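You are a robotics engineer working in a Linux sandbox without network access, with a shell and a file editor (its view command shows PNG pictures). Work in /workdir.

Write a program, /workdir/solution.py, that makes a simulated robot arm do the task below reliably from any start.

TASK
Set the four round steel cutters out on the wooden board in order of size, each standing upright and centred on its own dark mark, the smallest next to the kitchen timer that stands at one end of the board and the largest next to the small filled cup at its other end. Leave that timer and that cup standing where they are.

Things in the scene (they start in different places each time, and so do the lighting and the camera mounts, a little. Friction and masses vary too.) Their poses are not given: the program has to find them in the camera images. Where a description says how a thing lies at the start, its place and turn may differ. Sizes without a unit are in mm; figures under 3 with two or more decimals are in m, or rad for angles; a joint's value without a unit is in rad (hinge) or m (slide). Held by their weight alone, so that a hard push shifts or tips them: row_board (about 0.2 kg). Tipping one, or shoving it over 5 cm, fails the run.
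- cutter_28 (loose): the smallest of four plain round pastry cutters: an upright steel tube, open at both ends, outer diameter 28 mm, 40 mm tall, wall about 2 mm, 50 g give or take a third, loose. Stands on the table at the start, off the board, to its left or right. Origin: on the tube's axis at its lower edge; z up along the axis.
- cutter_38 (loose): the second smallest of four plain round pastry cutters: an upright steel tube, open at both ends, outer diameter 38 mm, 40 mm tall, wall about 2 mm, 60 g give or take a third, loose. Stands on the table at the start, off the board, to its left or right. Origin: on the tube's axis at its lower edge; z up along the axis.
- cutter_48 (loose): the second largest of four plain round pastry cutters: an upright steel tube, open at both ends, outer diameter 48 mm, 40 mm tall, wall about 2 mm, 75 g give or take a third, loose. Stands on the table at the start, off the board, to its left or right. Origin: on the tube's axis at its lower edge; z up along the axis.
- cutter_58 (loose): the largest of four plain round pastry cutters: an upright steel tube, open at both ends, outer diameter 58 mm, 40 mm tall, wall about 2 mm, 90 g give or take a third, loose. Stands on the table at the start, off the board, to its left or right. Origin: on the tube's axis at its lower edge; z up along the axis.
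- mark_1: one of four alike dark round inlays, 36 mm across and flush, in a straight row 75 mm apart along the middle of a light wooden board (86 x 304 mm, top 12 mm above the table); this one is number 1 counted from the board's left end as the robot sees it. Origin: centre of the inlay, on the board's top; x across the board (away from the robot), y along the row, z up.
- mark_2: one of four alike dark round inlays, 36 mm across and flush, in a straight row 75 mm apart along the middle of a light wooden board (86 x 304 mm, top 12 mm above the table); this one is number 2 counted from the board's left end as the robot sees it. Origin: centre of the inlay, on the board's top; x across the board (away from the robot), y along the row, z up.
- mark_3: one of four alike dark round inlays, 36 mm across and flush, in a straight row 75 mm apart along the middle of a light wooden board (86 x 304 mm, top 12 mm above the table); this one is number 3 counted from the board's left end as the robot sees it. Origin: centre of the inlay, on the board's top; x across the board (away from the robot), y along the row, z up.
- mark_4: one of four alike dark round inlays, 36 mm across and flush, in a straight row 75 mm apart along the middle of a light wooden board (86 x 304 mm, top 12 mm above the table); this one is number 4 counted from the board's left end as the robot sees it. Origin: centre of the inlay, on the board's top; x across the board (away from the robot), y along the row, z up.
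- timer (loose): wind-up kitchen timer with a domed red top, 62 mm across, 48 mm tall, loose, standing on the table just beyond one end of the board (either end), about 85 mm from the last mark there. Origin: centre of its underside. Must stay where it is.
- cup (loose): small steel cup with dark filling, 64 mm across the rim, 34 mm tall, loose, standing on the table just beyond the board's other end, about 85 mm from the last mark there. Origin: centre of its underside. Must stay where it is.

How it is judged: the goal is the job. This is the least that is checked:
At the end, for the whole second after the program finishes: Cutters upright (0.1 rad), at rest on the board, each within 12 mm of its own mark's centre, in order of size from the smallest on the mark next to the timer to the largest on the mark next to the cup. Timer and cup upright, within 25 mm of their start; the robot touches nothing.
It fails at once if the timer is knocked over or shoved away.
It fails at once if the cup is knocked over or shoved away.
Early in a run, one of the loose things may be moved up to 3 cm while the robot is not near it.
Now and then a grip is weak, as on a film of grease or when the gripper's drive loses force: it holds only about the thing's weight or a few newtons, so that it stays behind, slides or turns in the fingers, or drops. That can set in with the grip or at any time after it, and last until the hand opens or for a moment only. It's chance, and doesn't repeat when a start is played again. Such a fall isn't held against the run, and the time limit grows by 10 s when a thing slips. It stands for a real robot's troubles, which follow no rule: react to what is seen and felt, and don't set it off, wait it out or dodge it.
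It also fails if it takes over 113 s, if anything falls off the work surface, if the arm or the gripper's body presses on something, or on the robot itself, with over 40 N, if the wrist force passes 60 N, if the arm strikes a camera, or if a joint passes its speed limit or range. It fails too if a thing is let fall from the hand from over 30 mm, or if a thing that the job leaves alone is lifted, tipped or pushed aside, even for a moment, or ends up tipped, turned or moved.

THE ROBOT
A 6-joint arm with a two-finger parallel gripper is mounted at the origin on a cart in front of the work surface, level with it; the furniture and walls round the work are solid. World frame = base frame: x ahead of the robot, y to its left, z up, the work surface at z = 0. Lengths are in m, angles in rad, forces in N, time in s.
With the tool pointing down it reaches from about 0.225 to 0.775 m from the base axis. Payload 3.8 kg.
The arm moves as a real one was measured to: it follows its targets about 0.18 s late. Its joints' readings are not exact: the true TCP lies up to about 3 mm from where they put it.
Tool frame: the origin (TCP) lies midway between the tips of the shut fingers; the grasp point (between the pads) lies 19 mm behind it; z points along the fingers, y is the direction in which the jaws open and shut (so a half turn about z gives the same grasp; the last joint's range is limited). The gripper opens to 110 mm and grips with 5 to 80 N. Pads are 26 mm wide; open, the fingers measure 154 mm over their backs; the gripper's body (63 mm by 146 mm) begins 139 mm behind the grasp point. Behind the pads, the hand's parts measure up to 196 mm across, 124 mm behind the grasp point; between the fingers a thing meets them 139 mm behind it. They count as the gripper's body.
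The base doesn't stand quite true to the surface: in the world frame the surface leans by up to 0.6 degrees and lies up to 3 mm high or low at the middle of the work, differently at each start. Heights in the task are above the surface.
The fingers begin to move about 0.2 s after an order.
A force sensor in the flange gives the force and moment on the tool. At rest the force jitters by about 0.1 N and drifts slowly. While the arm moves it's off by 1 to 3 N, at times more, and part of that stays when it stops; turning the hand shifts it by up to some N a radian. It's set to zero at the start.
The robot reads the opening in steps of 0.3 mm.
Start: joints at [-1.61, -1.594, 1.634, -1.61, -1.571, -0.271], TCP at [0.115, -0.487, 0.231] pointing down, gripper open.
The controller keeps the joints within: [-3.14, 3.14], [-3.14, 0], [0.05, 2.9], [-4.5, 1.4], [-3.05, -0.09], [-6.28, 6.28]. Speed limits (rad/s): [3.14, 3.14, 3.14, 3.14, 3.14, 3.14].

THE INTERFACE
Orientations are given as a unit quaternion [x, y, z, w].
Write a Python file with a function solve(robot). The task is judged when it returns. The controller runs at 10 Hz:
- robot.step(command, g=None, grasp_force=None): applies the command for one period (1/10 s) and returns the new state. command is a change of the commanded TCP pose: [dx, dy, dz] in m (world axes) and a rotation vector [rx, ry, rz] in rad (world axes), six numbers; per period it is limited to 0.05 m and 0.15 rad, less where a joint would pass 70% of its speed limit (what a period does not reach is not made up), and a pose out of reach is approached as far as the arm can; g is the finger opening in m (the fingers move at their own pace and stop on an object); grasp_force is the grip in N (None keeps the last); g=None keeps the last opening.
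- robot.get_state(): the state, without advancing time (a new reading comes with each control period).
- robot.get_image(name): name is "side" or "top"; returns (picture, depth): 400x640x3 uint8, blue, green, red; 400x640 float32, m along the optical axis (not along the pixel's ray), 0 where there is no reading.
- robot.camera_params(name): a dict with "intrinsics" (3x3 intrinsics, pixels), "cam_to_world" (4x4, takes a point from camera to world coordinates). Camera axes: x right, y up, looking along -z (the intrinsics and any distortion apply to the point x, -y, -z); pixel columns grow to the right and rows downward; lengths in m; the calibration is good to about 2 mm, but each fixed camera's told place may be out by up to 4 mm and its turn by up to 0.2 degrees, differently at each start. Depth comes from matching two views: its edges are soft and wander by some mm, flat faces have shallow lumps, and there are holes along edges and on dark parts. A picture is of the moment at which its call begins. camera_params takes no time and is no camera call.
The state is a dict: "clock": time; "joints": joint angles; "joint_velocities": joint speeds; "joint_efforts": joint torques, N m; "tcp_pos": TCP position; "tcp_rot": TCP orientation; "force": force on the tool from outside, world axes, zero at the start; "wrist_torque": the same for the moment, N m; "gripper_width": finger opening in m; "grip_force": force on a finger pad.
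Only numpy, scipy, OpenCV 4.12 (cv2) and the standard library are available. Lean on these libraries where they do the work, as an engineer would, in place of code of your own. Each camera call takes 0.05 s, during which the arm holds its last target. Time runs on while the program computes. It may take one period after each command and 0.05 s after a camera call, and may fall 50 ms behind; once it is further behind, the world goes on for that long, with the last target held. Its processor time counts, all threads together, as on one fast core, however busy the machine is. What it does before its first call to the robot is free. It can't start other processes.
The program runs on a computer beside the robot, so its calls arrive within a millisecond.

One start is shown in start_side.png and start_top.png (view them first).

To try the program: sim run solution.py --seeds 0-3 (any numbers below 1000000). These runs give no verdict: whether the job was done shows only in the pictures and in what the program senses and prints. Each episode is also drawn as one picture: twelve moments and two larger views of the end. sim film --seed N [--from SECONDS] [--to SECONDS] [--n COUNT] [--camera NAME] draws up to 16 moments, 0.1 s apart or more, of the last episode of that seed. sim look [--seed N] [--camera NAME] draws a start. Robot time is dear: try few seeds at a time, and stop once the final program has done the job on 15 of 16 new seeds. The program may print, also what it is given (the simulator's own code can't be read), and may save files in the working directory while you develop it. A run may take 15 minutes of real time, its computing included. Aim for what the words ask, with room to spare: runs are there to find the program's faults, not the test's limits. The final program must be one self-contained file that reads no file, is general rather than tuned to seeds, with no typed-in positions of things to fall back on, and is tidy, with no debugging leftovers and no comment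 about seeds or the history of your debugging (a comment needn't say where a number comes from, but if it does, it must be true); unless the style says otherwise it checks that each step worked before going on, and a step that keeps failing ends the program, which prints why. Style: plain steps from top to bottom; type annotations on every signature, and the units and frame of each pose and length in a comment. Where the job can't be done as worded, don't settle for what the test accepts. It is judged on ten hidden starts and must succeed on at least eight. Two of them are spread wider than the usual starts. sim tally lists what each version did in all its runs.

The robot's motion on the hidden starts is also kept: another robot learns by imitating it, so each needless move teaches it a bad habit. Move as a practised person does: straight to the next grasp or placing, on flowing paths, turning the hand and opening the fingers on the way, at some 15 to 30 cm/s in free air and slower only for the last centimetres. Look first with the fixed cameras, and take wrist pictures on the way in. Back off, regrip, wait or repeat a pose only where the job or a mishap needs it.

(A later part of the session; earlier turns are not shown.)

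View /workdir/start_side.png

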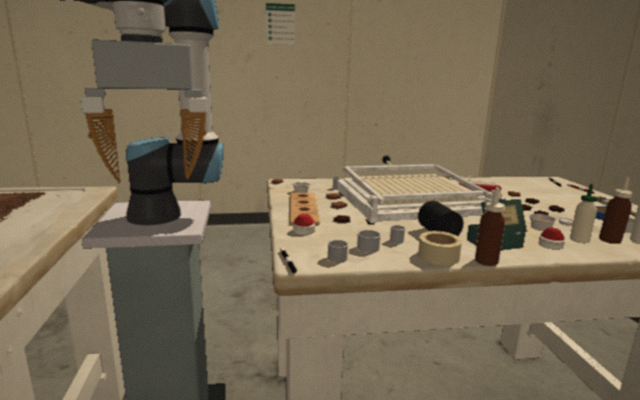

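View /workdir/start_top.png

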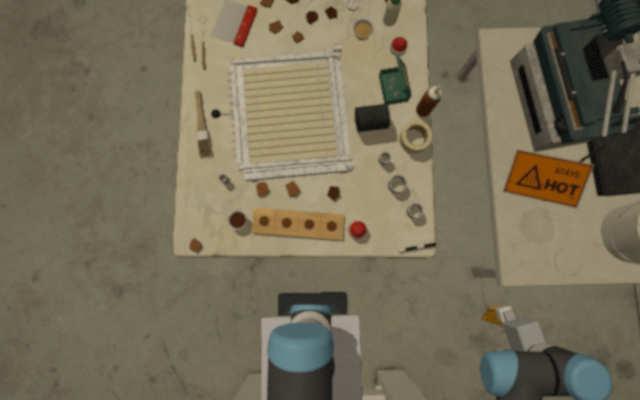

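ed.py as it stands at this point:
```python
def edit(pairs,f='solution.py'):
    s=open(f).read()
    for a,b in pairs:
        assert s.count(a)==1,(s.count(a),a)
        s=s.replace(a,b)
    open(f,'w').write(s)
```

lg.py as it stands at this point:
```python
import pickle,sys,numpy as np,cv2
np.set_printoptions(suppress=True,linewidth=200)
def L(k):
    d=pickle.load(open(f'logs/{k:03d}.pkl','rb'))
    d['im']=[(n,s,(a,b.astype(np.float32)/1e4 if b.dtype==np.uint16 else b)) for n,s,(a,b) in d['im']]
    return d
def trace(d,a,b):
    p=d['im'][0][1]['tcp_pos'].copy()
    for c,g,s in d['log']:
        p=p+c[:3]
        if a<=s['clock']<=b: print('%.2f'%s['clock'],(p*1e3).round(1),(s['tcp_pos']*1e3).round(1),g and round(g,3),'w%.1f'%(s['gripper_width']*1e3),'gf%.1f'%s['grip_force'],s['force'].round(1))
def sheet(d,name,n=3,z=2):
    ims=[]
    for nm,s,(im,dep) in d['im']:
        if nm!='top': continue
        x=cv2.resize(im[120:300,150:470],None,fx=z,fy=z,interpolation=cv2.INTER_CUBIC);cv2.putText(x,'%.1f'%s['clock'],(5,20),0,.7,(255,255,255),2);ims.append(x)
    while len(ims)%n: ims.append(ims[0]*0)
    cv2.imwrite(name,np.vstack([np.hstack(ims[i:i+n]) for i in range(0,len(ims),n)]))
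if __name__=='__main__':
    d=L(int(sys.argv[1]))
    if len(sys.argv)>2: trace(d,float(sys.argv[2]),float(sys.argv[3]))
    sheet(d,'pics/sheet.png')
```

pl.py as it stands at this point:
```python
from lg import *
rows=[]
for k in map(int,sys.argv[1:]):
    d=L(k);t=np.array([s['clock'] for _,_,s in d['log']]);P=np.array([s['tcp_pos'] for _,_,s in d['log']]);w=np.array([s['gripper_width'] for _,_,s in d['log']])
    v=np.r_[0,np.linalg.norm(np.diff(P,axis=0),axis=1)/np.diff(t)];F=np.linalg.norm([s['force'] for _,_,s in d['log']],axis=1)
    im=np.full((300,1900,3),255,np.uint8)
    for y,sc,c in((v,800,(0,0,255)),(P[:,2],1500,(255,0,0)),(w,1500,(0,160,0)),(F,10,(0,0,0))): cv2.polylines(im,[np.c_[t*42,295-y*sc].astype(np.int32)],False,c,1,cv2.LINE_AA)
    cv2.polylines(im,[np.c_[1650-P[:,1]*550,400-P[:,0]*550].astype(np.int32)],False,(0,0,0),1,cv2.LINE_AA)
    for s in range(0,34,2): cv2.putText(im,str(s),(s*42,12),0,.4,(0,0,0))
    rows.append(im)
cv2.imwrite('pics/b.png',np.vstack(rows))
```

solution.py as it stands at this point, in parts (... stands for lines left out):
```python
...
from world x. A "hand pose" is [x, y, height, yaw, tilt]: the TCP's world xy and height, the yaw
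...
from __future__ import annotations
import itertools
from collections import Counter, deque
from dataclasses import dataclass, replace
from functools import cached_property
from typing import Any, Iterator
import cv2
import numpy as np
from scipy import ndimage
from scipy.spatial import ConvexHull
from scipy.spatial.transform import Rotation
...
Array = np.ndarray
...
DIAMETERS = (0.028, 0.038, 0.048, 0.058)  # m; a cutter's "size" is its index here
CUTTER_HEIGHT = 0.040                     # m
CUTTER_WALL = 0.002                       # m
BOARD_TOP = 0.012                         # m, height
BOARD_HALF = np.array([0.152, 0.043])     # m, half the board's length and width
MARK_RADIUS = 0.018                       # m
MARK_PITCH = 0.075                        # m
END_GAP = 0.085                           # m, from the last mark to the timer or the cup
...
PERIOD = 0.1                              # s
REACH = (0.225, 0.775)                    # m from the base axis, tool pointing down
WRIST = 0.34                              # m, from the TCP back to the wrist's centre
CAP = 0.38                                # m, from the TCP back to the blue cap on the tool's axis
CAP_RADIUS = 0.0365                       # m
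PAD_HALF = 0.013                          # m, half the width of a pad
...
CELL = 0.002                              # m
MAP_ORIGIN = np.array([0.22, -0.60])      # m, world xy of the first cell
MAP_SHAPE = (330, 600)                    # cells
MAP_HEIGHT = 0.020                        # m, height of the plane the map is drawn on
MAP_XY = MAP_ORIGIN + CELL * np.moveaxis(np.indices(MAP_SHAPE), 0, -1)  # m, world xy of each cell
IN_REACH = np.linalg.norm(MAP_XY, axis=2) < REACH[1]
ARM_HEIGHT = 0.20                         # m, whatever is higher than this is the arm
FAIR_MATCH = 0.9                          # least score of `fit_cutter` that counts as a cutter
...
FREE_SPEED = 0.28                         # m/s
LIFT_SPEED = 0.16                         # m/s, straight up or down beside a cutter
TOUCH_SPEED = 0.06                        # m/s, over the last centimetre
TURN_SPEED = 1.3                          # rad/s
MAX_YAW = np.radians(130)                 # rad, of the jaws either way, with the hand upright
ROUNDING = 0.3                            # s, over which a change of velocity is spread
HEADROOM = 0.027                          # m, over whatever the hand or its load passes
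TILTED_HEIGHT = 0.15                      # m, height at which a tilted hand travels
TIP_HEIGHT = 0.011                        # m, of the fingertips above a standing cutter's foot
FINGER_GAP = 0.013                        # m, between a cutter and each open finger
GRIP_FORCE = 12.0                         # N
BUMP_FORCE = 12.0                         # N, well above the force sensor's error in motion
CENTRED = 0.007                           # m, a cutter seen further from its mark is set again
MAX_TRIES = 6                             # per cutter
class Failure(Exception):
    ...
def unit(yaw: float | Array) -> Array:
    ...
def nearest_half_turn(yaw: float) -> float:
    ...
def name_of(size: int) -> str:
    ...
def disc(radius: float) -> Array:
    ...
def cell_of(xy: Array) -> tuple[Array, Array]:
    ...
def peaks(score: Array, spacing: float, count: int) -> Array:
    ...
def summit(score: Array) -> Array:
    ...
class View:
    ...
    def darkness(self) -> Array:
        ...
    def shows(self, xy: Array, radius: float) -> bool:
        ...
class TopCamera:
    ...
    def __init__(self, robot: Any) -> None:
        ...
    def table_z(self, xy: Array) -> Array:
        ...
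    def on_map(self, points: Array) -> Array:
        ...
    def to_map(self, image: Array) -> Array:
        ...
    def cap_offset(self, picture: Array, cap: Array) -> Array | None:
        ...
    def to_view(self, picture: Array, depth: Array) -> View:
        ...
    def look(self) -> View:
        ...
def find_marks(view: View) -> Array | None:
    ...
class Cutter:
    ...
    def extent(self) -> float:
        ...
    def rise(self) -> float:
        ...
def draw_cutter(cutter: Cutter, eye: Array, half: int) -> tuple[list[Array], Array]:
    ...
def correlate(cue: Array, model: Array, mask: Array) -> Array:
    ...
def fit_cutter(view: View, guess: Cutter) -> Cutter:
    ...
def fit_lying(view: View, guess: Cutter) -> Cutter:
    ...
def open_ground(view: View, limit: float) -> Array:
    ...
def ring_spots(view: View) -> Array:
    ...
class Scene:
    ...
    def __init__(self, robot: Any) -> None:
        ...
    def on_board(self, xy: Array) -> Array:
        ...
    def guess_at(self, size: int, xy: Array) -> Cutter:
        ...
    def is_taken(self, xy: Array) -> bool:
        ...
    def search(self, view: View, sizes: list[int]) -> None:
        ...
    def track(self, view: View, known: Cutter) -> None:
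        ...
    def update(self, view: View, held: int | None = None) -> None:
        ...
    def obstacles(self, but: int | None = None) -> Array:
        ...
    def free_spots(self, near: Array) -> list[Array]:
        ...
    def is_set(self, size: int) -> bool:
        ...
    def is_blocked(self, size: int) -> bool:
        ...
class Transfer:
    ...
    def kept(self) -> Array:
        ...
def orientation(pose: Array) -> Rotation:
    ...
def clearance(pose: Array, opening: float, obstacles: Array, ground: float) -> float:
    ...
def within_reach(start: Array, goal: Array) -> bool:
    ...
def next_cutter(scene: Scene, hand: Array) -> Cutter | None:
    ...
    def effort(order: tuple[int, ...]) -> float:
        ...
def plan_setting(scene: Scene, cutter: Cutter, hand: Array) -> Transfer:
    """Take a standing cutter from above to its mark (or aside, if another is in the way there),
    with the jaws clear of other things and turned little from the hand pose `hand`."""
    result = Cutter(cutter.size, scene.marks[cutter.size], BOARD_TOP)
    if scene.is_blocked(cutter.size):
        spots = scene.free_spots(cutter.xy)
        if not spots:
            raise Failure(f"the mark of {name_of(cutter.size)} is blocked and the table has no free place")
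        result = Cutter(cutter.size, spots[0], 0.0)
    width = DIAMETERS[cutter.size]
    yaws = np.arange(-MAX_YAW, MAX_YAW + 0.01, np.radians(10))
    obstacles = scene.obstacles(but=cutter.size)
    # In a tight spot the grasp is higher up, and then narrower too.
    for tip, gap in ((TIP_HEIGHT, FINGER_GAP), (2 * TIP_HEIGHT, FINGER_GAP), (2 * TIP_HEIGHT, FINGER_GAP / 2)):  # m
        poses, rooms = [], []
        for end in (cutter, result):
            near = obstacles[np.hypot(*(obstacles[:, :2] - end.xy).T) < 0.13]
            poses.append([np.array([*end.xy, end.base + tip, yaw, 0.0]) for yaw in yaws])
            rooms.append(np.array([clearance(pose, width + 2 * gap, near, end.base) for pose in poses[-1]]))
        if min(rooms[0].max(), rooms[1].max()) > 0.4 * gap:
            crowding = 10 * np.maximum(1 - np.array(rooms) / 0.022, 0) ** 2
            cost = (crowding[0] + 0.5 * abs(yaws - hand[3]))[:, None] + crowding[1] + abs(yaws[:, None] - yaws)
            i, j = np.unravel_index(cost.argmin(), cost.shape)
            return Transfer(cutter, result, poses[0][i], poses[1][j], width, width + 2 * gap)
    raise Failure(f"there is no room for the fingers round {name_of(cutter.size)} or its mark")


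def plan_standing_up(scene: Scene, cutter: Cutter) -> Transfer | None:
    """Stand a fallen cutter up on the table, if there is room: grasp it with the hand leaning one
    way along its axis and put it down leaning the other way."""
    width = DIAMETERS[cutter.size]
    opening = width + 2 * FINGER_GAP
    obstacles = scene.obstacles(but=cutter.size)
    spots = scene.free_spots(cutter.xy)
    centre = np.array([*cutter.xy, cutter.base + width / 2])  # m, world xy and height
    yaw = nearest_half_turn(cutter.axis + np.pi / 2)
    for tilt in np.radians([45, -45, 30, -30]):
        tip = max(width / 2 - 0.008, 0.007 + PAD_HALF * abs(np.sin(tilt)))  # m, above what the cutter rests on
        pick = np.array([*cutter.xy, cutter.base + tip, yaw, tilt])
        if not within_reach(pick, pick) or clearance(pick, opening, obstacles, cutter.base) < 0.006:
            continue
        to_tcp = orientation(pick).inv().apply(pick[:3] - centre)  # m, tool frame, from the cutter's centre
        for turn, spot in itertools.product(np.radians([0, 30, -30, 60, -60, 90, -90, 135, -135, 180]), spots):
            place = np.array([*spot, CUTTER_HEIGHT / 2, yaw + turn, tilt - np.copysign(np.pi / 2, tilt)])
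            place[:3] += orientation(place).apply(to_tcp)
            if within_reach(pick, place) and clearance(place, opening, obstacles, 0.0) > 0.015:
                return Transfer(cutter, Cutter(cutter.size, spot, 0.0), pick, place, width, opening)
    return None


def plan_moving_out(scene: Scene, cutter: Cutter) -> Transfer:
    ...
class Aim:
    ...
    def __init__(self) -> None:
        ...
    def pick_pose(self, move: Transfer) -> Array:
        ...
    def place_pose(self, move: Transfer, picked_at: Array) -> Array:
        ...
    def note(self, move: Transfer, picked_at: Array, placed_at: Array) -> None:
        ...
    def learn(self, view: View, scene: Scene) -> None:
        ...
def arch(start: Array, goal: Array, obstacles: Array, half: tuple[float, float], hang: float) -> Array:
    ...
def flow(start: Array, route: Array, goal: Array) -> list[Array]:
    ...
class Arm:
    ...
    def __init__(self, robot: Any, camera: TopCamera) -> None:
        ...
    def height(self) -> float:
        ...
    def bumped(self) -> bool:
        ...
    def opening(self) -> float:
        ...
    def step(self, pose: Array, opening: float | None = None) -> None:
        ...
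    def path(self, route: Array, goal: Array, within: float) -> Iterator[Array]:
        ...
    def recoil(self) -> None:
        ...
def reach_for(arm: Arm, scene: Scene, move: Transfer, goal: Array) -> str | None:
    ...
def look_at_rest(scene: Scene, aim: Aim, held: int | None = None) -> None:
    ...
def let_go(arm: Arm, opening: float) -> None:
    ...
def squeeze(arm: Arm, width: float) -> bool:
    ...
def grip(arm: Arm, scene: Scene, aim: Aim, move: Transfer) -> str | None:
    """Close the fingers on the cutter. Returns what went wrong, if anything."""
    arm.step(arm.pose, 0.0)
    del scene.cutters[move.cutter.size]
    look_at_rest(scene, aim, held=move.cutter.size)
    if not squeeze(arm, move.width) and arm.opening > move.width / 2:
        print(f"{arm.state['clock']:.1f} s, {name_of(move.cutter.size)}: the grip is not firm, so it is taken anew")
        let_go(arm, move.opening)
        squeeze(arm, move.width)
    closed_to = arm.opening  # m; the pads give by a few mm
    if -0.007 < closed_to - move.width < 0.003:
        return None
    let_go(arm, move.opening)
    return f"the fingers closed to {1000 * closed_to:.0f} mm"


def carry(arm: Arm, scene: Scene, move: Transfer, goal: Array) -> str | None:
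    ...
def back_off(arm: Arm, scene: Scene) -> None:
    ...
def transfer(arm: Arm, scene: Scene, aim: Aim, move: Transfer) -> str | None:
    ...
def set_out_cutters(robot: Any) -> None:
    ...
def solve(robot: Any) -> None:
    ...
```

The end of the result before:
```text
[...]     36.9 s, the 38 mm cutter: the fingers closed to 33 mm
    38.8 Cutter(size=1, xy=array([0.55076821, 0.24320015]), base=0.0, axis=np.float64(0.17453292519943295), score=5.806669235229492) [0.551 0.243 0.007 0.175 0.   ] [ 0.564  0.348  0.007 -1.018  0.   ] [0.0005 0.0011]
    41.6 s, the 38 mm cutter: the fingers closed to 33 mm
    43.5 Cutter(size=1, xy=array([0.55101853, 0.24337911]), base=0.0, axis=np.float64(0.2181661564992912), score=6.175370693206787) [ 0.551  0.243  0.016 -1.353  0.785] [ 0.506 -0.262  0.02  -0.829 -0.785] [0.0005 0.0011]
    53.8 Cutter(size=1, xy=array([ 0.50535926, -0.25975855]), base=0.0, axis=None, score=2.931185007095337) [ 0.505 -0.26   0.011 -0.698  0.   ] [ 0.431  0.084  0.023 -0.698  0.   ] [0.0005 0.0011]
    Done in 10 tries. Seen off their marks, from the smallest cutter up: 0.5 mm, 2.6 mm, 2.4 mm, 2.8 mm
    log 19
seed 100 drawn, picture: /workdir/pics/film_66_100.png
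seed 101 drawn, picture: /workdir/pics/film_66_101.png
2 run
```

```bash
cd /workdir; python3 - <<'E'
from ed import edit
edit([("if -0.007 < closed_to","if -0.009 < closed_to"),
("""    spots = scene.free_spots(cutter.xy)
    centre =""","""    turns = np.radians([0, 30, -30, 60, -60, 90, -90, 135, -135, 180])
    choices = sorted(itertools.product(scene.free_spots(cutter.xy), turns),
                     key=lambda choice: np.linalg.norm(choice[0] - cutter.xy) + 0.15 * abs(choice[1]))
    centre ="""),
("for turn, spot in itertools.product(np.radians([0, 30, -30, 60, -60, 90, -90, 135, -135, 180]), spots):","for spot, turn in choices:"),
])
E
sim tally; awk 'length>120{print FILENAME": "FNR}' solution.py; cat solution.py | sed -n 1,470p
```

View /workdir/pics/film_66_101.png

```text
version 1, dump.py: 12 runs, on seeds 0-11; peak wrist force 0 N, highest fall 0 mm, largest shift of a thing to be left alone 0 mm
version 2, dev.py: 3 runs, on seeds 0-2; peak wrist force 29 N, highest fall 0 mm, largest shift of a thing to be left alone 0 mm
version 3, dev.py: 6 runs, on seeds 20-25; peak wrist force 12 N, highest fall 0 mm, largest shift of a thing to be left alone 0 mm
version 4, devlay.py: 1 runs, on seeds 24; peak wrist force 4 N, highest fall 0 mm, largest shift of a thing to be left alone 0 mm
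version 5, devw.py: 3 runs, on seeds 20-22; peak wrist force 0 N, highest fall 0 mm, largest shift of a thing to be left alone 0 mm
version 6, dump.py: 30 runs, on seeds 100-129; peak wrist force 0 N, highest fall 0 mm, largest shift of a thing to be left alone 0 mm
version 7, devlay.py: 1 runs, on seeds 3; peak wrist force 12 N, highest fall 896 mm, largest shift of a thing to be left alone 11 mm
version 8, devlay.py: 1 runs, on seeds 1; peak wrist force 12 N, highest fall 0 mm, largest shift of a thing to be left alone 0 mm
version 9, dev.py: 6 runs, on seeds 100,105,111,118,121,123; peak wrist force 17 N, highest fall 0 mm, largest shift of a thing to be left alone 0 mm
version 10, devdrop.py: 1 runs, on seeds 100; peak wrist force 26 N, highest fall 4 mm, largest shift of a thing to be left alone 0 mm
version 11, devdrop.py: 2 runs, on seeds 100-101; peak wrist force 6 N, highest fall 38 mm, largest shift of a thing to be left alone 12 mm
The program as it stands hasn't run.
solution.py: 722
"""Set four round cutters on the marks of a board, smallest by the timer, largest by the cup.

The steps, from top to bottom: read the top camera, find the marks, find the cutters, plan a
grasp and a placing, plan the path, move, and (in `solve`) repeat until every cutter has been
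seen standing on its mark.

Units and frames: lengths in m, angles in rad, forces in N, times in s. An "xy" is in the world
frame. A "height" is measured up from the table's surface. A "yaw" is an angle about world z,
from world x. A "hand pose" is [x, y, height, yaw, tilt]: the TCP's world xy and height, the yaw
of the line along which the jaws open, and the turn about that line away from pointing down.
"""
from __future__ import annotations

import itertools
from collections import Counter, deque
from dataclasses import dataclass, replace
from functools import cached_property
from typing import Any, Iterator

import cv2
import numpy as np
from scipy import ndimage
from scipy.spatial import ConvexHull
from scipy.spatial.transform import Rotation

cv2.setNumThreads(1)
Array = np.ndarray

# The things.
DIAMETERS = (0.028, 0.038, 0.048, 0.058)  # m; a cutter's "size" is its index here
CUTTER_HEIGHT = 0.040                     # m
CUTTER_WALL = 0.002                       # m
BOARD_TOP = 0.012                         # m, height
BOARD_HALF = np.array([0.152, 0.043])     # m, half the board's length and width
MARK_RADIUS = 0.018                       # m
MARK_PITCH = 0.075                        # m
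END_GAP = 0.085                           # m, from the last mark to the timer or the cup

# The robot.
PERIOD = 0.1                              # s
REACH = (0.225, 0.775)                    # m from the base axis, tool pointing down
WRIST = 0.34                              # m, from the TCP back to the wrist's centre
CAP = 0.38                                # m, from the TCP back to the blue cap on the tool's axis
CAP_RADIUS = 0.0365                       # m
PAD_HALF = 0.013                          # m, half the width of a pad

# The top picture is resampled to a map: rows run along world x and columns along world y.
CELL = 0.002                              # m
MAP_ORIGIN = np.array([0.22, -0.60])      # m, world xy of the first cell
MAP_SHAPE = (330, 600)                    # cells
MAP_HEIGHT = 0.020                        # m, height of the plane the map is drawn on
MAP_XY = MAP_ORIGIN + CELL * np.moveaxis(np.indices(MAP_SHAPE), 0, -1)  # m, world xy of each cell
IN_REACH = np.linalg.norm(MAP_XY, axis=2) < REACH[1]
ARM_HEIGHT = 0.20                         # m, whatever is higher than this is the arm
FAIR_MATCH = 0.9                          # least score of `fit_cutter` that counts as a cutter

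# The handling.
FREE_SPEED = 0.28                         # m/s
LIFT_SPEED = 0.16                         # m/s, straight up or down beside a cutter
TOUCH_SPEED = 0.06                        # m/s, over the last centimetre
TURN_SPEED = 1.3                          # rad/s
MAX_YAW = np.radians(130)                 # rad, of the jaws either way, with the hand upright
ROUNDING = 0.3                            # s, over which a change of velocity is spread
HEADROOM = 0.027                          # m, over whatever the hand or its load passes
TILTED_HEIGHT = 0.15                      # m, height at which a tilted hand travels
TIP_HEIGHT = 0.011                        # m, of the fingertips above a standing cutter's foot
FINGER_GAP = 0.013                        # m, between a cutter and each open finger
GRIP_FORCE = 12.0                         # N
BUMP_FORCE = 12.0                         # N, well above the force sensor's error in motion
CENTRED = 0.007                           # m, a cutter seen further from its mark is set again
MAX_TRIES = 6                             # per cutter


class Failure(Exception):
    """A step that keeps failing; the message says why."""


def unit(yaw: float | Array) -> Array:
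    """Horizontal unit vector (world xy) at `yaw` (rad)."""
    return np.array([np.cos(yaw), np.sin(yaw)])


def nearest_half_turn(yaw: float) -> float:
    """The yaw (rad) of the same line that is nearest to world x."""
    return (yaw + np.pi / 2) % np.pi - np.pi / 2


def name_of(size: int) -> str:
    """What to call the cutter of this size in a message."""
    return f"the {1000 * DIAMETERS[size]:.0f} mm cutter"


# ---------------------------------------------------------------------------------------------
# Step 1: turn top pictures into maps.

def disc(radius: float) -> Array:
    """Round mask of map cells; `radius` in m."""
    width = 2 * round(radius / CELL) + 1
    return cv2.getStructuringElement(cv2.MORPH_ELLIPSE, (width, width))


def cell_of(xy: Array) -> tuple[Array, Array]:
    """Map row and column of world points `xy` (m), kept inside the map."""
    index = np.clip(np.rint((xy - MAP_ORIGIN) / CELL).astype(int), 0, np.array(MAP_SHAPE) - 1)
    return index[..., 0], index[..., 1]


def peaks(score: Array, spacing: float, count: int) -> Array:
    """World xy (m) of the `count` highest positive local maxima of a map, `spacing` (m) apart."""
    width = 2 * round(spacing / CELL) + 1
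    found = np.argwhere((score > 0) & (score == cv2.dilate(score, np.ones((width, width), np.uint8))))
    return MAP_ORIGIN + CELL * found[np.argsort(-score[found[:, 0], found[:, 1]])[:count]]


def summit(score: Array) -> Array:
    """Row and column of the maximum of `score`, to a fraction of a cell."""
    top = np.array(np.unravel_index(score.argmax(), score.shape))
    result = top.astype(float)
    for axis, line in enumerate((score[:, top[1]], score[top[0]])):
        if 0 < top[axis] < len(line) - 1:
            before, at, after = line[top[axis] - 1:top[axis] + 2]
            result[axis] += 0.5 * (after - before) / (2 * at - before - after + 1e-9)
    return result


@dataclass
class View:
    """One top picture, as maps."""
    eye: Array     # m, world position of the camera
    colour: Array  # blue, green, red
    height: Array  # m; 0 beside the table
    bare: Array    # True where the bare table shows
    hidden: Array  # True where the arm is in the way
    points: Array  # m, world xy and height of points on everything that stands up from the table
    offset: Array | None  # m, world xy from where the wrist's cap is seen to where the arm has it

    @cached_property
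    def darkness(self) -> Array:
        """Map of the negative logarithm of the brightness."""
        return -np.log(self.colour @ np.ones(3, np.float32))

    def shows(self, xy: Array, radius: float) -> bool:
        """Whether the arm is out of the way within `radius` (m) of world `xy` (m)."""
        rim = xy + radius * unit(np.linspace(0, 2 * np.pi, 12)).T
        return not self.hidden[cell_of(np.vstack([xy, rim]))].any()


class TopCamera:
    """Takes views. Its first picture fixes the plane of the table."""

    def __init__(self, robot: Any) -> None:
        self.robot = robot
        params = robot.camera_params("top")
        self.eye = params["cam_to_world"][:3, 3]  # m, world
        self.to_pixel = params["intrinsics"] @ np.diag([1, -1, -1]) @ params["cam_to_world"][:3, :3].T
        self.focal_length = params["intrinsics"][0, 0]  # pixels
        picture, depth = robot.get_image("top")
        rows, columns = np.indices(depth.shape)
        pixels = np.dstack([columns, rows, np.ones(depth.shape)])
        self.rays = (pixels @ np.linalg.inv(self.to_pixel).T).astype(np.float32)  # world, per m of depth

        # The depth gives the table's slope well but its level only to about a centimetre, so
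        # the surface is taken to pass through z = 0 at the middle of the work.
        cloud = self.eye + (self.rays * depth[..., None])[::2, ::2].reshape(-1, 3)  # m, world
        cloud = cloud[(abs(cloud[:, 2]) < 0.03) & (cloud[:, 0] > REACH[0])
                      & (np.hypot(cloud[:, 0], cloud[:, 1]) < REACH[1])]
        if len(cloud) < 500:
            raise Failure("the top camera does not show the table")
        self.middle = cloud[:, :2].mean(axis=0)  # m, world xy
        terms = np.column_stack([cloud[:, :2] - self.middle, np.ones(len(cloud))])
        plane = np.array([0.0, 0.0, np.median(cloud[:, 2])])  # slopes along x and y, level in m
        for band in (0.010, 0.007, 0.005, 0.005, 0.005):  # m
            flat = abs(terms @ plane - cloud[:, 2]) < band
            plane = np.linalg.lstsq(terms[flat], cloud[flat, 2], rcond=None)[0]
        self.slope = plane[:2]
        self.rays *= self.eye[2] / (self.eye[2] - plane[2])

        seen_at = (np.dstack([MAP_XY, self.table_z(MAP_XY) + MAP_HEIGHT]) - self.eye) @ self.to_pixel.T
        self.lookup = (seen_at[..., :2] / seen_at[..., 2:]).astype(np.float32)  # pixel of each cell
        self.first = self.to_view(picture, depth)

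    def table_z(self, xy: Array) -> Array:
        """World z (m) of the table's surface under world `xy` (m)."""
        return (xy - self.middle) @ self.slope

    def on_map(self, points: Array) -> Array:
        """World xy (m) at which world `points` (m) appear on the map."""
        rays = points - self.eye
        return self.eye[:2] + rays[..., :2] * (MAP_HEIGHT - self.eye[2]) / rays[..., 2:]

    def to_map(self, image: Array) -> Array:
        """Resample an image of the camera to the map."""
        return cv2.remap(image.astype(np.float32), self.lookup, None, cv2.INTER_LINEAR,
                         borderMode=cv2.BORDER_REPLICATE)

    def cap_offset(self, picture: Array, cap: Array) -> Array | None:
        """World xy (m) from where the wrist's blue cap shows to `cap` (m, world), where the arm
        has it; None unless all of it shows."""
        u, v, distance = self.to_pixel @ (cap - self.eye)
        centre, half = np.array([u, v]) / distance, 24  # pixels
        patch = cv2.getRectSubPix(picture, (2 * half + 1,) * 2, centre.tolist(), patchType=cv2.CV_32F)
        blueness = patch[..., 0] - patch[..., 2]
        blue = (blueness > 0.5 * np.median(blueness[half - 6:half + 7, half - 6:half + 7])).astype(np.uint8)
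        _, labels, stats, middles = cv2.connectedComponentsWithStats(blue)
        blob = labels[half, half]
        ray = np.linalg.solve(self.to_pixel, [*(centre + middles[blob] - half), 1])  # world, per m of depth
        offset = (cap - self.eye - ray * (cap[2] - self.eye[2]) / ray[2])[:2]
        radius = np.sqrt(stats[blob, cv2.CC_STAT_AREA] / np.pi) * distance / self.focal_length  # m
        return offset if blob and abs(radius - CAP_RADIUS) < 0.003 and np.linalg.norm(offset) < 0.014 else None

    def to_view(self, picture: Array, depth: Array) -> View:
        """Make a view of a picture and its depth (m)."""
        cloud = self.eye.astype(np.float32) + self.rays * depth[..., None]  # m, world
        height = (cloud[..., 2] - self.table_z(cloud[..., :2])).astype(np.float32)  # m
        known = depth > 0
        arm = (known & (height > ARM_HEIGHT)).astype(np.uint8)
        arm = cv2.dilate(cv2.erode(arm, np.ones((3, 3), np.uint8)), np.ones((9, 9), np.uint8))
        level = cv2.medianBlur(height, 3)
        raised = known & (arm == 0) & (level > 0.007) & (abs(level - height) < 0.01)
        points = np.column_stack([cloud[raised][:, :2], level[raised]])
        height = np.where(known & (height > -0.01), height, 0)
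        filled = cv2.blur(height, (3, 3)) / (cv2.blur(known.astype(np.float32), (3, 3)) + 1e-3)

        # The fingers are too low to be told by their height: blank the map round the tool's axis.
        state = self.robot.get_state()
        up_the_tool = Rotation.from_quat(state["tcp_rot"]).apply([0, 0, -1])
        tool = state["tcp_pos"] + np.outer([0, ARM_HEIGHT], up_the_tool)  # m, world
        tip, body = np.rint((self.on_map(tool) - MAP_ORIGIN) / CELL).astype(int)[:, ::-1].tolist()
        hidden = (self.to_map(arm) > 0).astype(np.uint8)
        cv2.line(hidden, tip, body, 1, round((state["gripper_width"] + 0.06) / CELL))
        offset = self.cap_offset(picture, state["tcp_pos"] + CAP * up_the_tool) if up_the_tool[2] > 0.999 else None
        return View(self.eye, self.to_map(picture) + 1, self.to_map(np.where(known, height, filled)),
                    self.to_map(abs(level) < 0.008) > 0.5, hidden > 0, points, offset)

    def look(self) -> View:
        """Take a view."""
        return self.to_view(*self.robot.get_image("top"))


# ---------------------------------------------------------------------------------------------
# Step 2: find the marks.

def find_marks(view: View) -> Array | None:
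    """World xy (m) of the four bare marks, from the timer's end to the cup's, if they all show."""
    # A mark is a dark disc, flush with surroundings that are as high as the board.
    outer = disc(MARK_RADIUS + 0.012).astype(np.float32)
    inner = disc(MARK_RADIUS).astype(np.float32)
    inner = np.pad(inner, (len(outer) - len(inner)) // 2)
    inner, ring = inner / inner.sum(), (outer - inner) / (outer - inner).sum()
    contrast = cv2.filter2D(view.darkness, -1, inner - ring)
    around = cv2.filter2D(view.height, -1, ring)  # m
    flush = (abs(around - BOARD_TOP) < 0.007) & (abs(cv2.blur(view.height, (9, 9)) - around) < 0.007)
    spots = peaks(np.where(flush & IN_REACH & (contrast > 0.15), contrast, 0), 0.03, 12)

    # Four of them stand in a straight row at the right pitch.
    steps = MARK_PITCH * (np.arange(4) - 1.5)  # m along the row
    row, least_gap = None, 0.006               # m
    for one_end, other_end in itertools.combinations(spots, 2):
        along = (other_end - one_end) / np.linalg.norm(other_end - one_end)
        ideal = (one_end + other_end) / 2 + np.outer(steps, along)
        gaps = np.linalg.norm(ideal[:, None] - spots, axis=2)
        if gaps.min(axis=1).max() < least_gap:
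            row, least_gap = spots[gaps.argmin(axis=1)], gaps.min(axis=1).max()
    if row is None:
        return None
    row = np.array([xy + CELL * (summit(contrast[i - 2:i + 3, j - 2:j + 3]) - 2)
                    for xy, i, j in zip(row, *cell_of(row))])
    row += (row - view.eye[:2]) * (MAP_HEIGHT - BOARD_TOP) / (view.eye[2] - MAP_HEIGHT)
    along = steps @ row / np.linalg.norm(steps @ row)
    row = row.mean(axis=0) + np.outer(steps, along)

    # The timer's red top tells which end is which.
    redness = cv2.blur(view.colour[..., 2] - view.colour[..., 1], (11, 11))
    reddest = cv2.dilate(redness, np.ones((25, 25), np.uint8))
    first, last = reddest[cell_of(np.array([row[0] - END_GAP * along, row[3] + END_GAP * along]))]
    return row if first > last else row[::-1]


# ---------------------------------------------------------------------------------------------
# Step 3: find the cutters and keep track of them.

@dataclass
class Cutter:
    """A cutter, where the top camera places it."""
    size: int
    xy: Array                  # m, world xy of its centre
    base: float                # m, height of what it rests on
    axis: float | None = None  # rad, yaw of its axis if it lies on its side
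    score: float = 0.0         # how well the picture matches it; 0 if not seen there yet

    @property
    def extent(self) -> float:
        """Radius (m) of the ground it covers."""
        radius = DIAMETERS[self.size] / 2
        return radius if self.axis is None else float(np.hypot(radius, CUTTER_HEIGHT / 2))

    @property
    def rise(self) -> float:
        """How far (m) it stands up from what it rests on."""
        return CUTTER_HEIGHT if self.axis is None else DIAMETERS[self.size]


def draw_cutter(cutter: Cutter, eye: Array, half: int) -> tuple[list[Array], Array]:
    """How a cutter shows on the map from `eye` (m, world), `half` cells to each side of its
    centre: its height (m), silhouette and shine, and the mask of its near surroundings."""
    fine = 3
    radius = DIAMETERS[cutter.size] / 2  # m
    canvas = np.zeros(((2 * half + 1) * fine,) * 2, np.float32)
    circle = (radius - CUTTER_WALL / 2) * unit(np.linspace(0, 2 * np.pi, 24, endpoint=False)).T
    for rise in np.linspace(0.001, cutter.rise - 0.0002, 14):  # m, level slices from the bottom up
        outline = circle  # m, world axes, from the cutter's centre
        if cutter.axis is not None:
            sides = [CUTTER_HEIGHT / 2, np.sqrt(rise * (2 * radius - rise))]
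            outline = (np.array([[1, 1], [1, -1], [-1, -1], [-1, 1]]) * sides
                       @ np.array([unit(cutter.axis), unit(cutter.axis + np.pi / 2)]))
        zoom = (eye[2] - MAP_HEIGHT) / (eye[2] - cutter.base - rise)
        outline = (cutter.xy + outline - eye[:2]) * zoom + eye[:2] - cutter.xy
        corners = np.rint(16 * (outline[:, ::-1] * fine / CELL + (len(canvas) - 1) / 2)).astype(np.int32)
        if cutter.axis is None:
            cv2.polylines(canvas, [corners], True, float(rise), fine, shift=4)
        else:
            cv2.fillConvexPoly(canvas, corners, float(rise), shift=4)
    silhouette = (canvas > 0).astype(np.float32)
    shine = (canvas / cutter.rise) ** 3
    models = [cv2.resize(image, None, fx=1 / fine, fy=1 / fine, interpolation=cv2.INTER_AREA)
              for image in (canvas, silhouette, shine)]
    mask = cv2.dilate(ndimage.binary_fill_holes(models[1] > 0.2).astype(np.uint8), disc(0.007))
    return [cv2.GaussianBlur(model, (0, 0), 1.5) for model in models], mask > 0


def correlate(cue: Array, model: Array, mask: Array) -> Array:
    """Correlation, within `mask`, of `model` with each window of the larger `cue`."""
    windows = np.lib.stride_tricks.sliding_window_view(cue, mask.shape)[:, :, mask]
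    windows = windows - windows.mean(axis=2, keepdims=True)
    pattern = model[mask] - model[mask].mean()
    return windows @ pattern / (np.linalg.norm(windows, axis=2) * np.linalg.norm(pattern) + 1e-9)


def fit_cutter(view: View, guess: Cutter) -> Cutter:
    """Slide a drawn cutter over the view, up to 1 cm from the guess, to where it fits best."""
    half, slide = 26, 5  # cells
    row, column = cell_of(guess.xy)
    centre = MAP_XY[row, column]  # m, world xy
    models, mask = draw_cutter(replace(guess, xy=centre), view.eye, half)
    height, darkness, colour = (cv2.getRectSubPix(image, (2 * (half + slide) + 1,) * 2, (float(column), float(row)))
                                for image in (view.height, view.darkness, view.colour))
    # Steel is bluer than its ground; this cue is blind to shadows and to the marks.
    blue_share = colour[..., 0] / colour[..., 2]
    ground_share = np.median(blue_share[10:-10, 10:-10])
    blueness = colour[..., 0] - ground_share * colour[..., 2]
    matches = [correlate(np.minimum(height, 0.075), models[0], mask)]
    for cue, model in ((darkness, models[1]), (blueness, models[2])):
        # At the table's edge the ground changes behind the cutter: try the thin features alone too.
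        thin = cv2.morphologyEx(cue, cv2.MORPH_TOPHAT, disc(0.016))
        matches.append(max(correlate(cue, model, mask), correlate(thin, model, mask), key=np.max))
    # Each cue counts by how well it fits, so shadows or glare that spoil one leave the others.
    score = -np.log(1 - np.clip(matches, 0, 0.98) ** 2).sum(axis=0)
    i, j = np.unravel_index(score.argmax(), score.shape)
    grey = np.average(blue_share[i:i + len(mask), j:j + len(mask)], weights=models[1]) > 0.8 * ground_share
    return replace(guess, xy=centre + CELL * (summit(score) - slide),
                   score=float(score[i, j]) if grey and matches[0][i, j] > 0.2 else 0.0)


def fit_lying(view: View, guess: Cutter) -> Cutter:
    """Like `fit_cutter`, for a cutter on its side whose axis may point any way."""
    around = view.height[cell_of(guess.xy + 0.006 * (np.indices((5, 5)).reshape(2, -1).T - 2))]  # m
    if not -0.009 < np.percentile(around, 85) - guess.base - DIAMETERS[guess.size] < 0.016:
        return replace(guess, score=0.0)
    for turns in (np.arange(0, 180, 22.5), np.arange(-10, 11, 5)):  # degrees
        fits = [fit_cutter(view, replace(guess, axis=(guess.axis or 0.0) + turn)) for turn in np.radians(turns)]
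        guess = max(fits, key=lambda fit: fit.score)
    return guess


def open_ground(view: View, limit: float) -> Array:
    """Map of the places within reach that are not near the arm or anything higher than `limit` (m)."""
    blocked = view.hidden | (cv2.blur(view.height, (5, 5)) > limit)
    return IN_REACH & (cv2.dilate(blocked.astype(np.uint8), disc(0.014)) == 0)


def ring_spots(view: View) -> Array:
    """World xy (m) of the places within reach that look most like a standing cutter."""
    height, darkness, colour = (cv2.resize(image, None, fx=0.5, fy=0.5, interpolation=cv2.INTER_AREA)
                                for image in (view.height, view.darkness, view.colour))
    coolness = np.log(colour[..., 0] / colour[..., 2])
    steel = np.minimum(height, CUTTER_HEIGHT) / 0.02 + darkness / 0.8 + coolness / 0.3
    from_centre = 2 * CELL * np.hypot(*(np.indices((23, 23)) - 11))  # m
    score = np.zeros_like(steel)
    for diameter in DIAMETERS:
        bands = [np.exp(-0.5 * ((from_centre - diameter / 2 - beyond) / 0.003) ** 2)
                 for beyond in (-0.013, -0.001, 0.011)]  # m, outwards from the cutter's outside
        inside, wall, outside = (band / band.sum() for band in bands)
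        grey = cv2.filter2D(coolness, -1, wall - outside) > -0.08
        score = np.maximum(score, grey * cv2.filter2D(steel, -1, wall - (inside + outside) / 2))
    return peaks(cv2.resize(score, MAP_SHAPE[::-1]) * open_ground(view, 0.065), 0.024, 12)


class Scene:
    """What is known of the work: the marks, the cutters and the things in the way."""

    def __init__(self, robot: Any) -> None:
        self.camera = TopCamera(robot)
        view = self.camera.first
        for _ in range(3):
            self.marks = find_marks(view)     # m, world xy, by the size of the cutter due there
            if self.marks is not None:
                break
            view = self.camera.look()
        else:
            raise Failure("the four marks of the board cannot be found")
        self.cutters: dict[int, Cutter] = {}  # by size; lost ones and the one in the hand are left out
        self.clutter = np.empty((0, 3))       # m, world xy and height of points on the other things
        self.bare = view.bare.copy()          # map of the bare table
        self.covered: set[int] = set()        # sizes of the cutters that the arm hid in the latest view
        self.update(view)

    def on_board(self, xy: Array) -> Array:
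        """Whether world points `xy` (m) are over the board."""
        along = (self.marks[3] - self.marks[0]) / (3 * MARK_PITCH)
        offset = (xy - self.marks.mean(axis=0)) @ np.array([along, [-along[1], along[0]]]).T  # m, board axes
        return (abs(offset) < BOARD_HALF).all(axis=-1)

    def guess_at(self, size: int, xy: Array) -> Cutter:
        """A cutter standing at world `xy` (m), on the board or on the table."""
        return Cutter(size, xy, BOARD_TOP if self.on_board(xy) else 0.0)

    def is_taken(self, xy: Array) -> bool:
        """Whether a known cutter is at world `xy` (m)."""
        return any(np.linalg.norm(xy - cutter.xy) < cutter.extent + 0.005 for cutter in self.cutters.values())

    def search(self, view: View, sizes: list[int]) -> None:
        """Look all over the view for the cutters of these sizes, standing or lying."""
        fits = [fit_cutter(view, self.guess_at(size, xy))
                for xy in ring_spots(view) if not self.is_taken(xy) for size in sizes]
        # A fallen cutter is a lump that was not there at first.
        grown = cv2.blur(view.height - self.camera.first.height, (11, 11))  # m
        for xy in peaks(grown * (grown > 0.008) * open_ground(view, 0.08), 0.03, 8):
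            if not self.is_taken(xy):
                fits += [fit_lying(view, self.guess_at(size, xy)) for size in sizes]
        for fit in sorted(fits, key=lambda fit: -fit.score):
            if (fit.score > FAIR_MATCH and fit.size not in self.cutters and not self.is_taken(fit.xy)
                    and view.shows(fit.xy, fit.extent + 0.005)):
                self.cutters[fit.size] = fit

    def track(self, view: View, known: Cutter) -> None:
        """Measure a cutter afresh where it should be, and forget it if it is not there like that."""
        seen = fit_cutter(view, known)
        doubtful = known.score == 0 or seen.score < 0.75 * known.score
        if (seen.score < max(FAIR_MATCH, 0.5 * known.score) or abs(seen.xy - known.xy).max() > 0.008
                or (doubtful and fit_lying(view, known).score > seen.score)):
            del self.cutters[known.size]
        else:  # averaging with the earlier sightings steadies its place
            self.cutters[known.size] = replace(seen, xy=(seen.xy + known.xy) / 2) if known.score else seen

    def update(self, view: View, held: int | None = None) -> None:
        """Take in a view; `held` is the size of the cutter in the hand."""
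        self.covered = {size for size, known in self.cutters.items() if not view.shows(known.xy, known.extent + 0.008)}
        for size in set(self.cutters) - self.covered:
            self.track(view, self.cutters[size])
        missing = [size for size in range(4) if size not in self.cutters and size != held]
        if missing:
            self.search(view, missing)

        unseen = cv2.dilate(view.hidden.astype(np.uint8), np.ones((11, 11), np.uint8)) > 0
        fresh = view.points[(view.points[:, 0] > MAP_ORIGIN[0]) & ~unseen[cell_of(view.points[:, :2])]
                            & (np.hypot(view.points[:, 0], view.points[:, 1]) < REACH[1] + 0.2)]
        fresh[self.on_board(fresh[:, :2]) & (fresh[:, 2] < 2 * BOARD_TOP), 2] = BOARD_TOP  # lumps of the depth
        self.clutter = np.vstack([self.clutter[unseen[cell_of(self.clutter[:, :2])]], fresh])
        for cutter in self.cutters.values():
            # A cutter's own points trail off behind its top edge, along the camera's rays.
```

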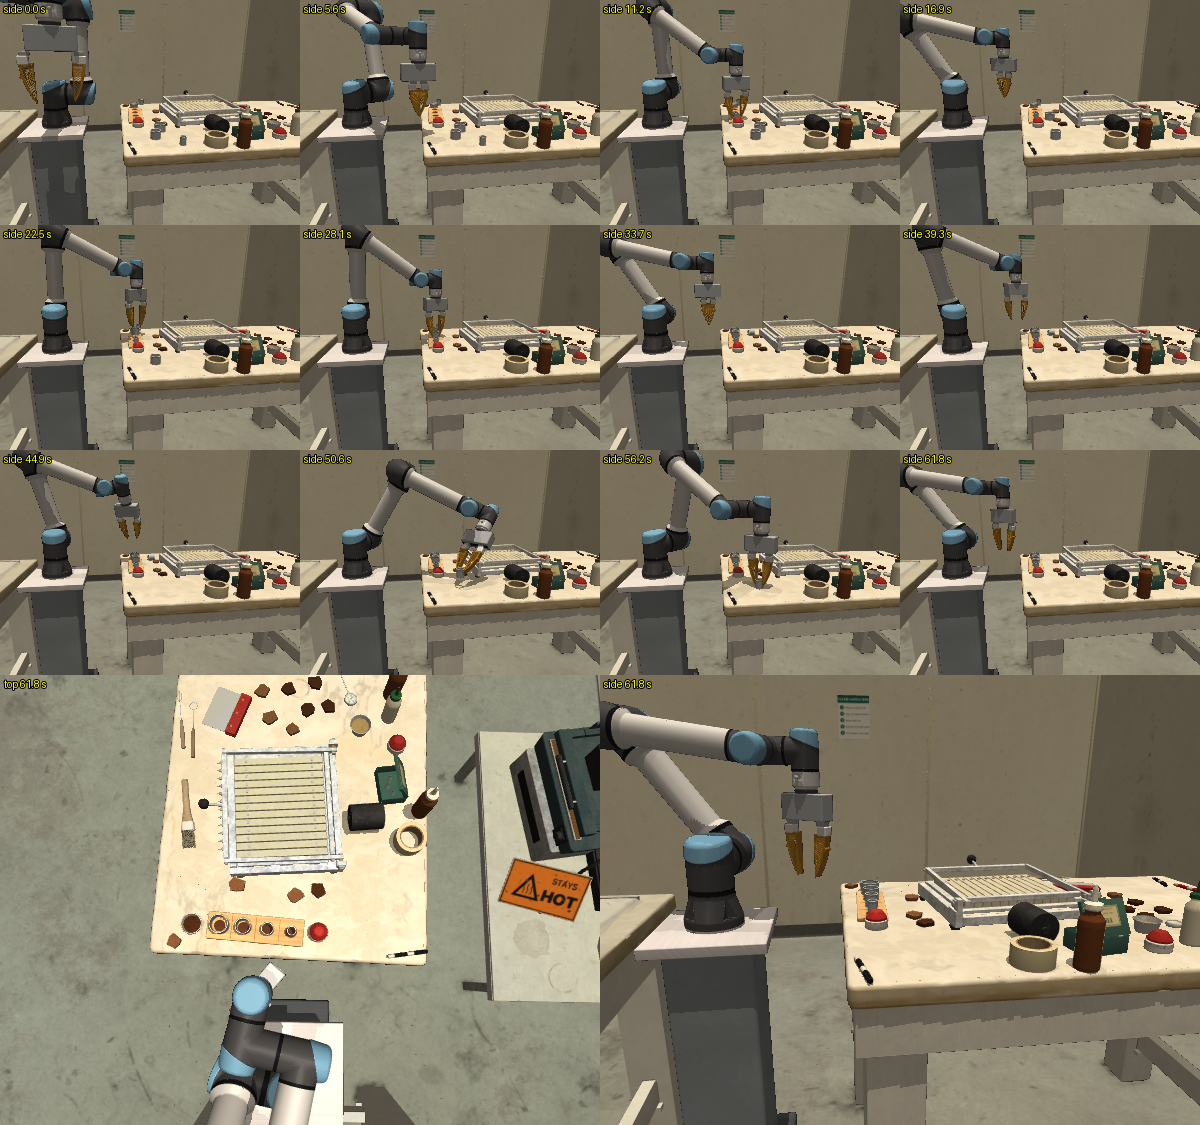

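```bash
cd /workdir; python3 -c "
from lg import *
out=[]
for k in (19,20):
    d=L(k);a=d['im'][0][2][0].astype(int)
    for n,s,(im,_) in d['im']:
        if s['tcp_pos'][0]<.37 and s['clock']>10:
            x=cv2.resize(np.hstack([im[160:260,190:430],np.clip(128+im.astype(int)-a,0,255).astype(np.uint8)[160:260,190:430]]),None,fx=2,fy=2);cv2.putText(x,'%d %.1f'%(k,s['clock']),(5,20),0,.7,(255,255,255),2);out.append(x)
if len(out)%2: out.append(out[0]*0)
cv2.imwrite('pics/b.png',np.vstack([np.hstack(out[i:i+2]) for i in range(0,len(out),2)]))"
```

View /workdir/pics/b.png

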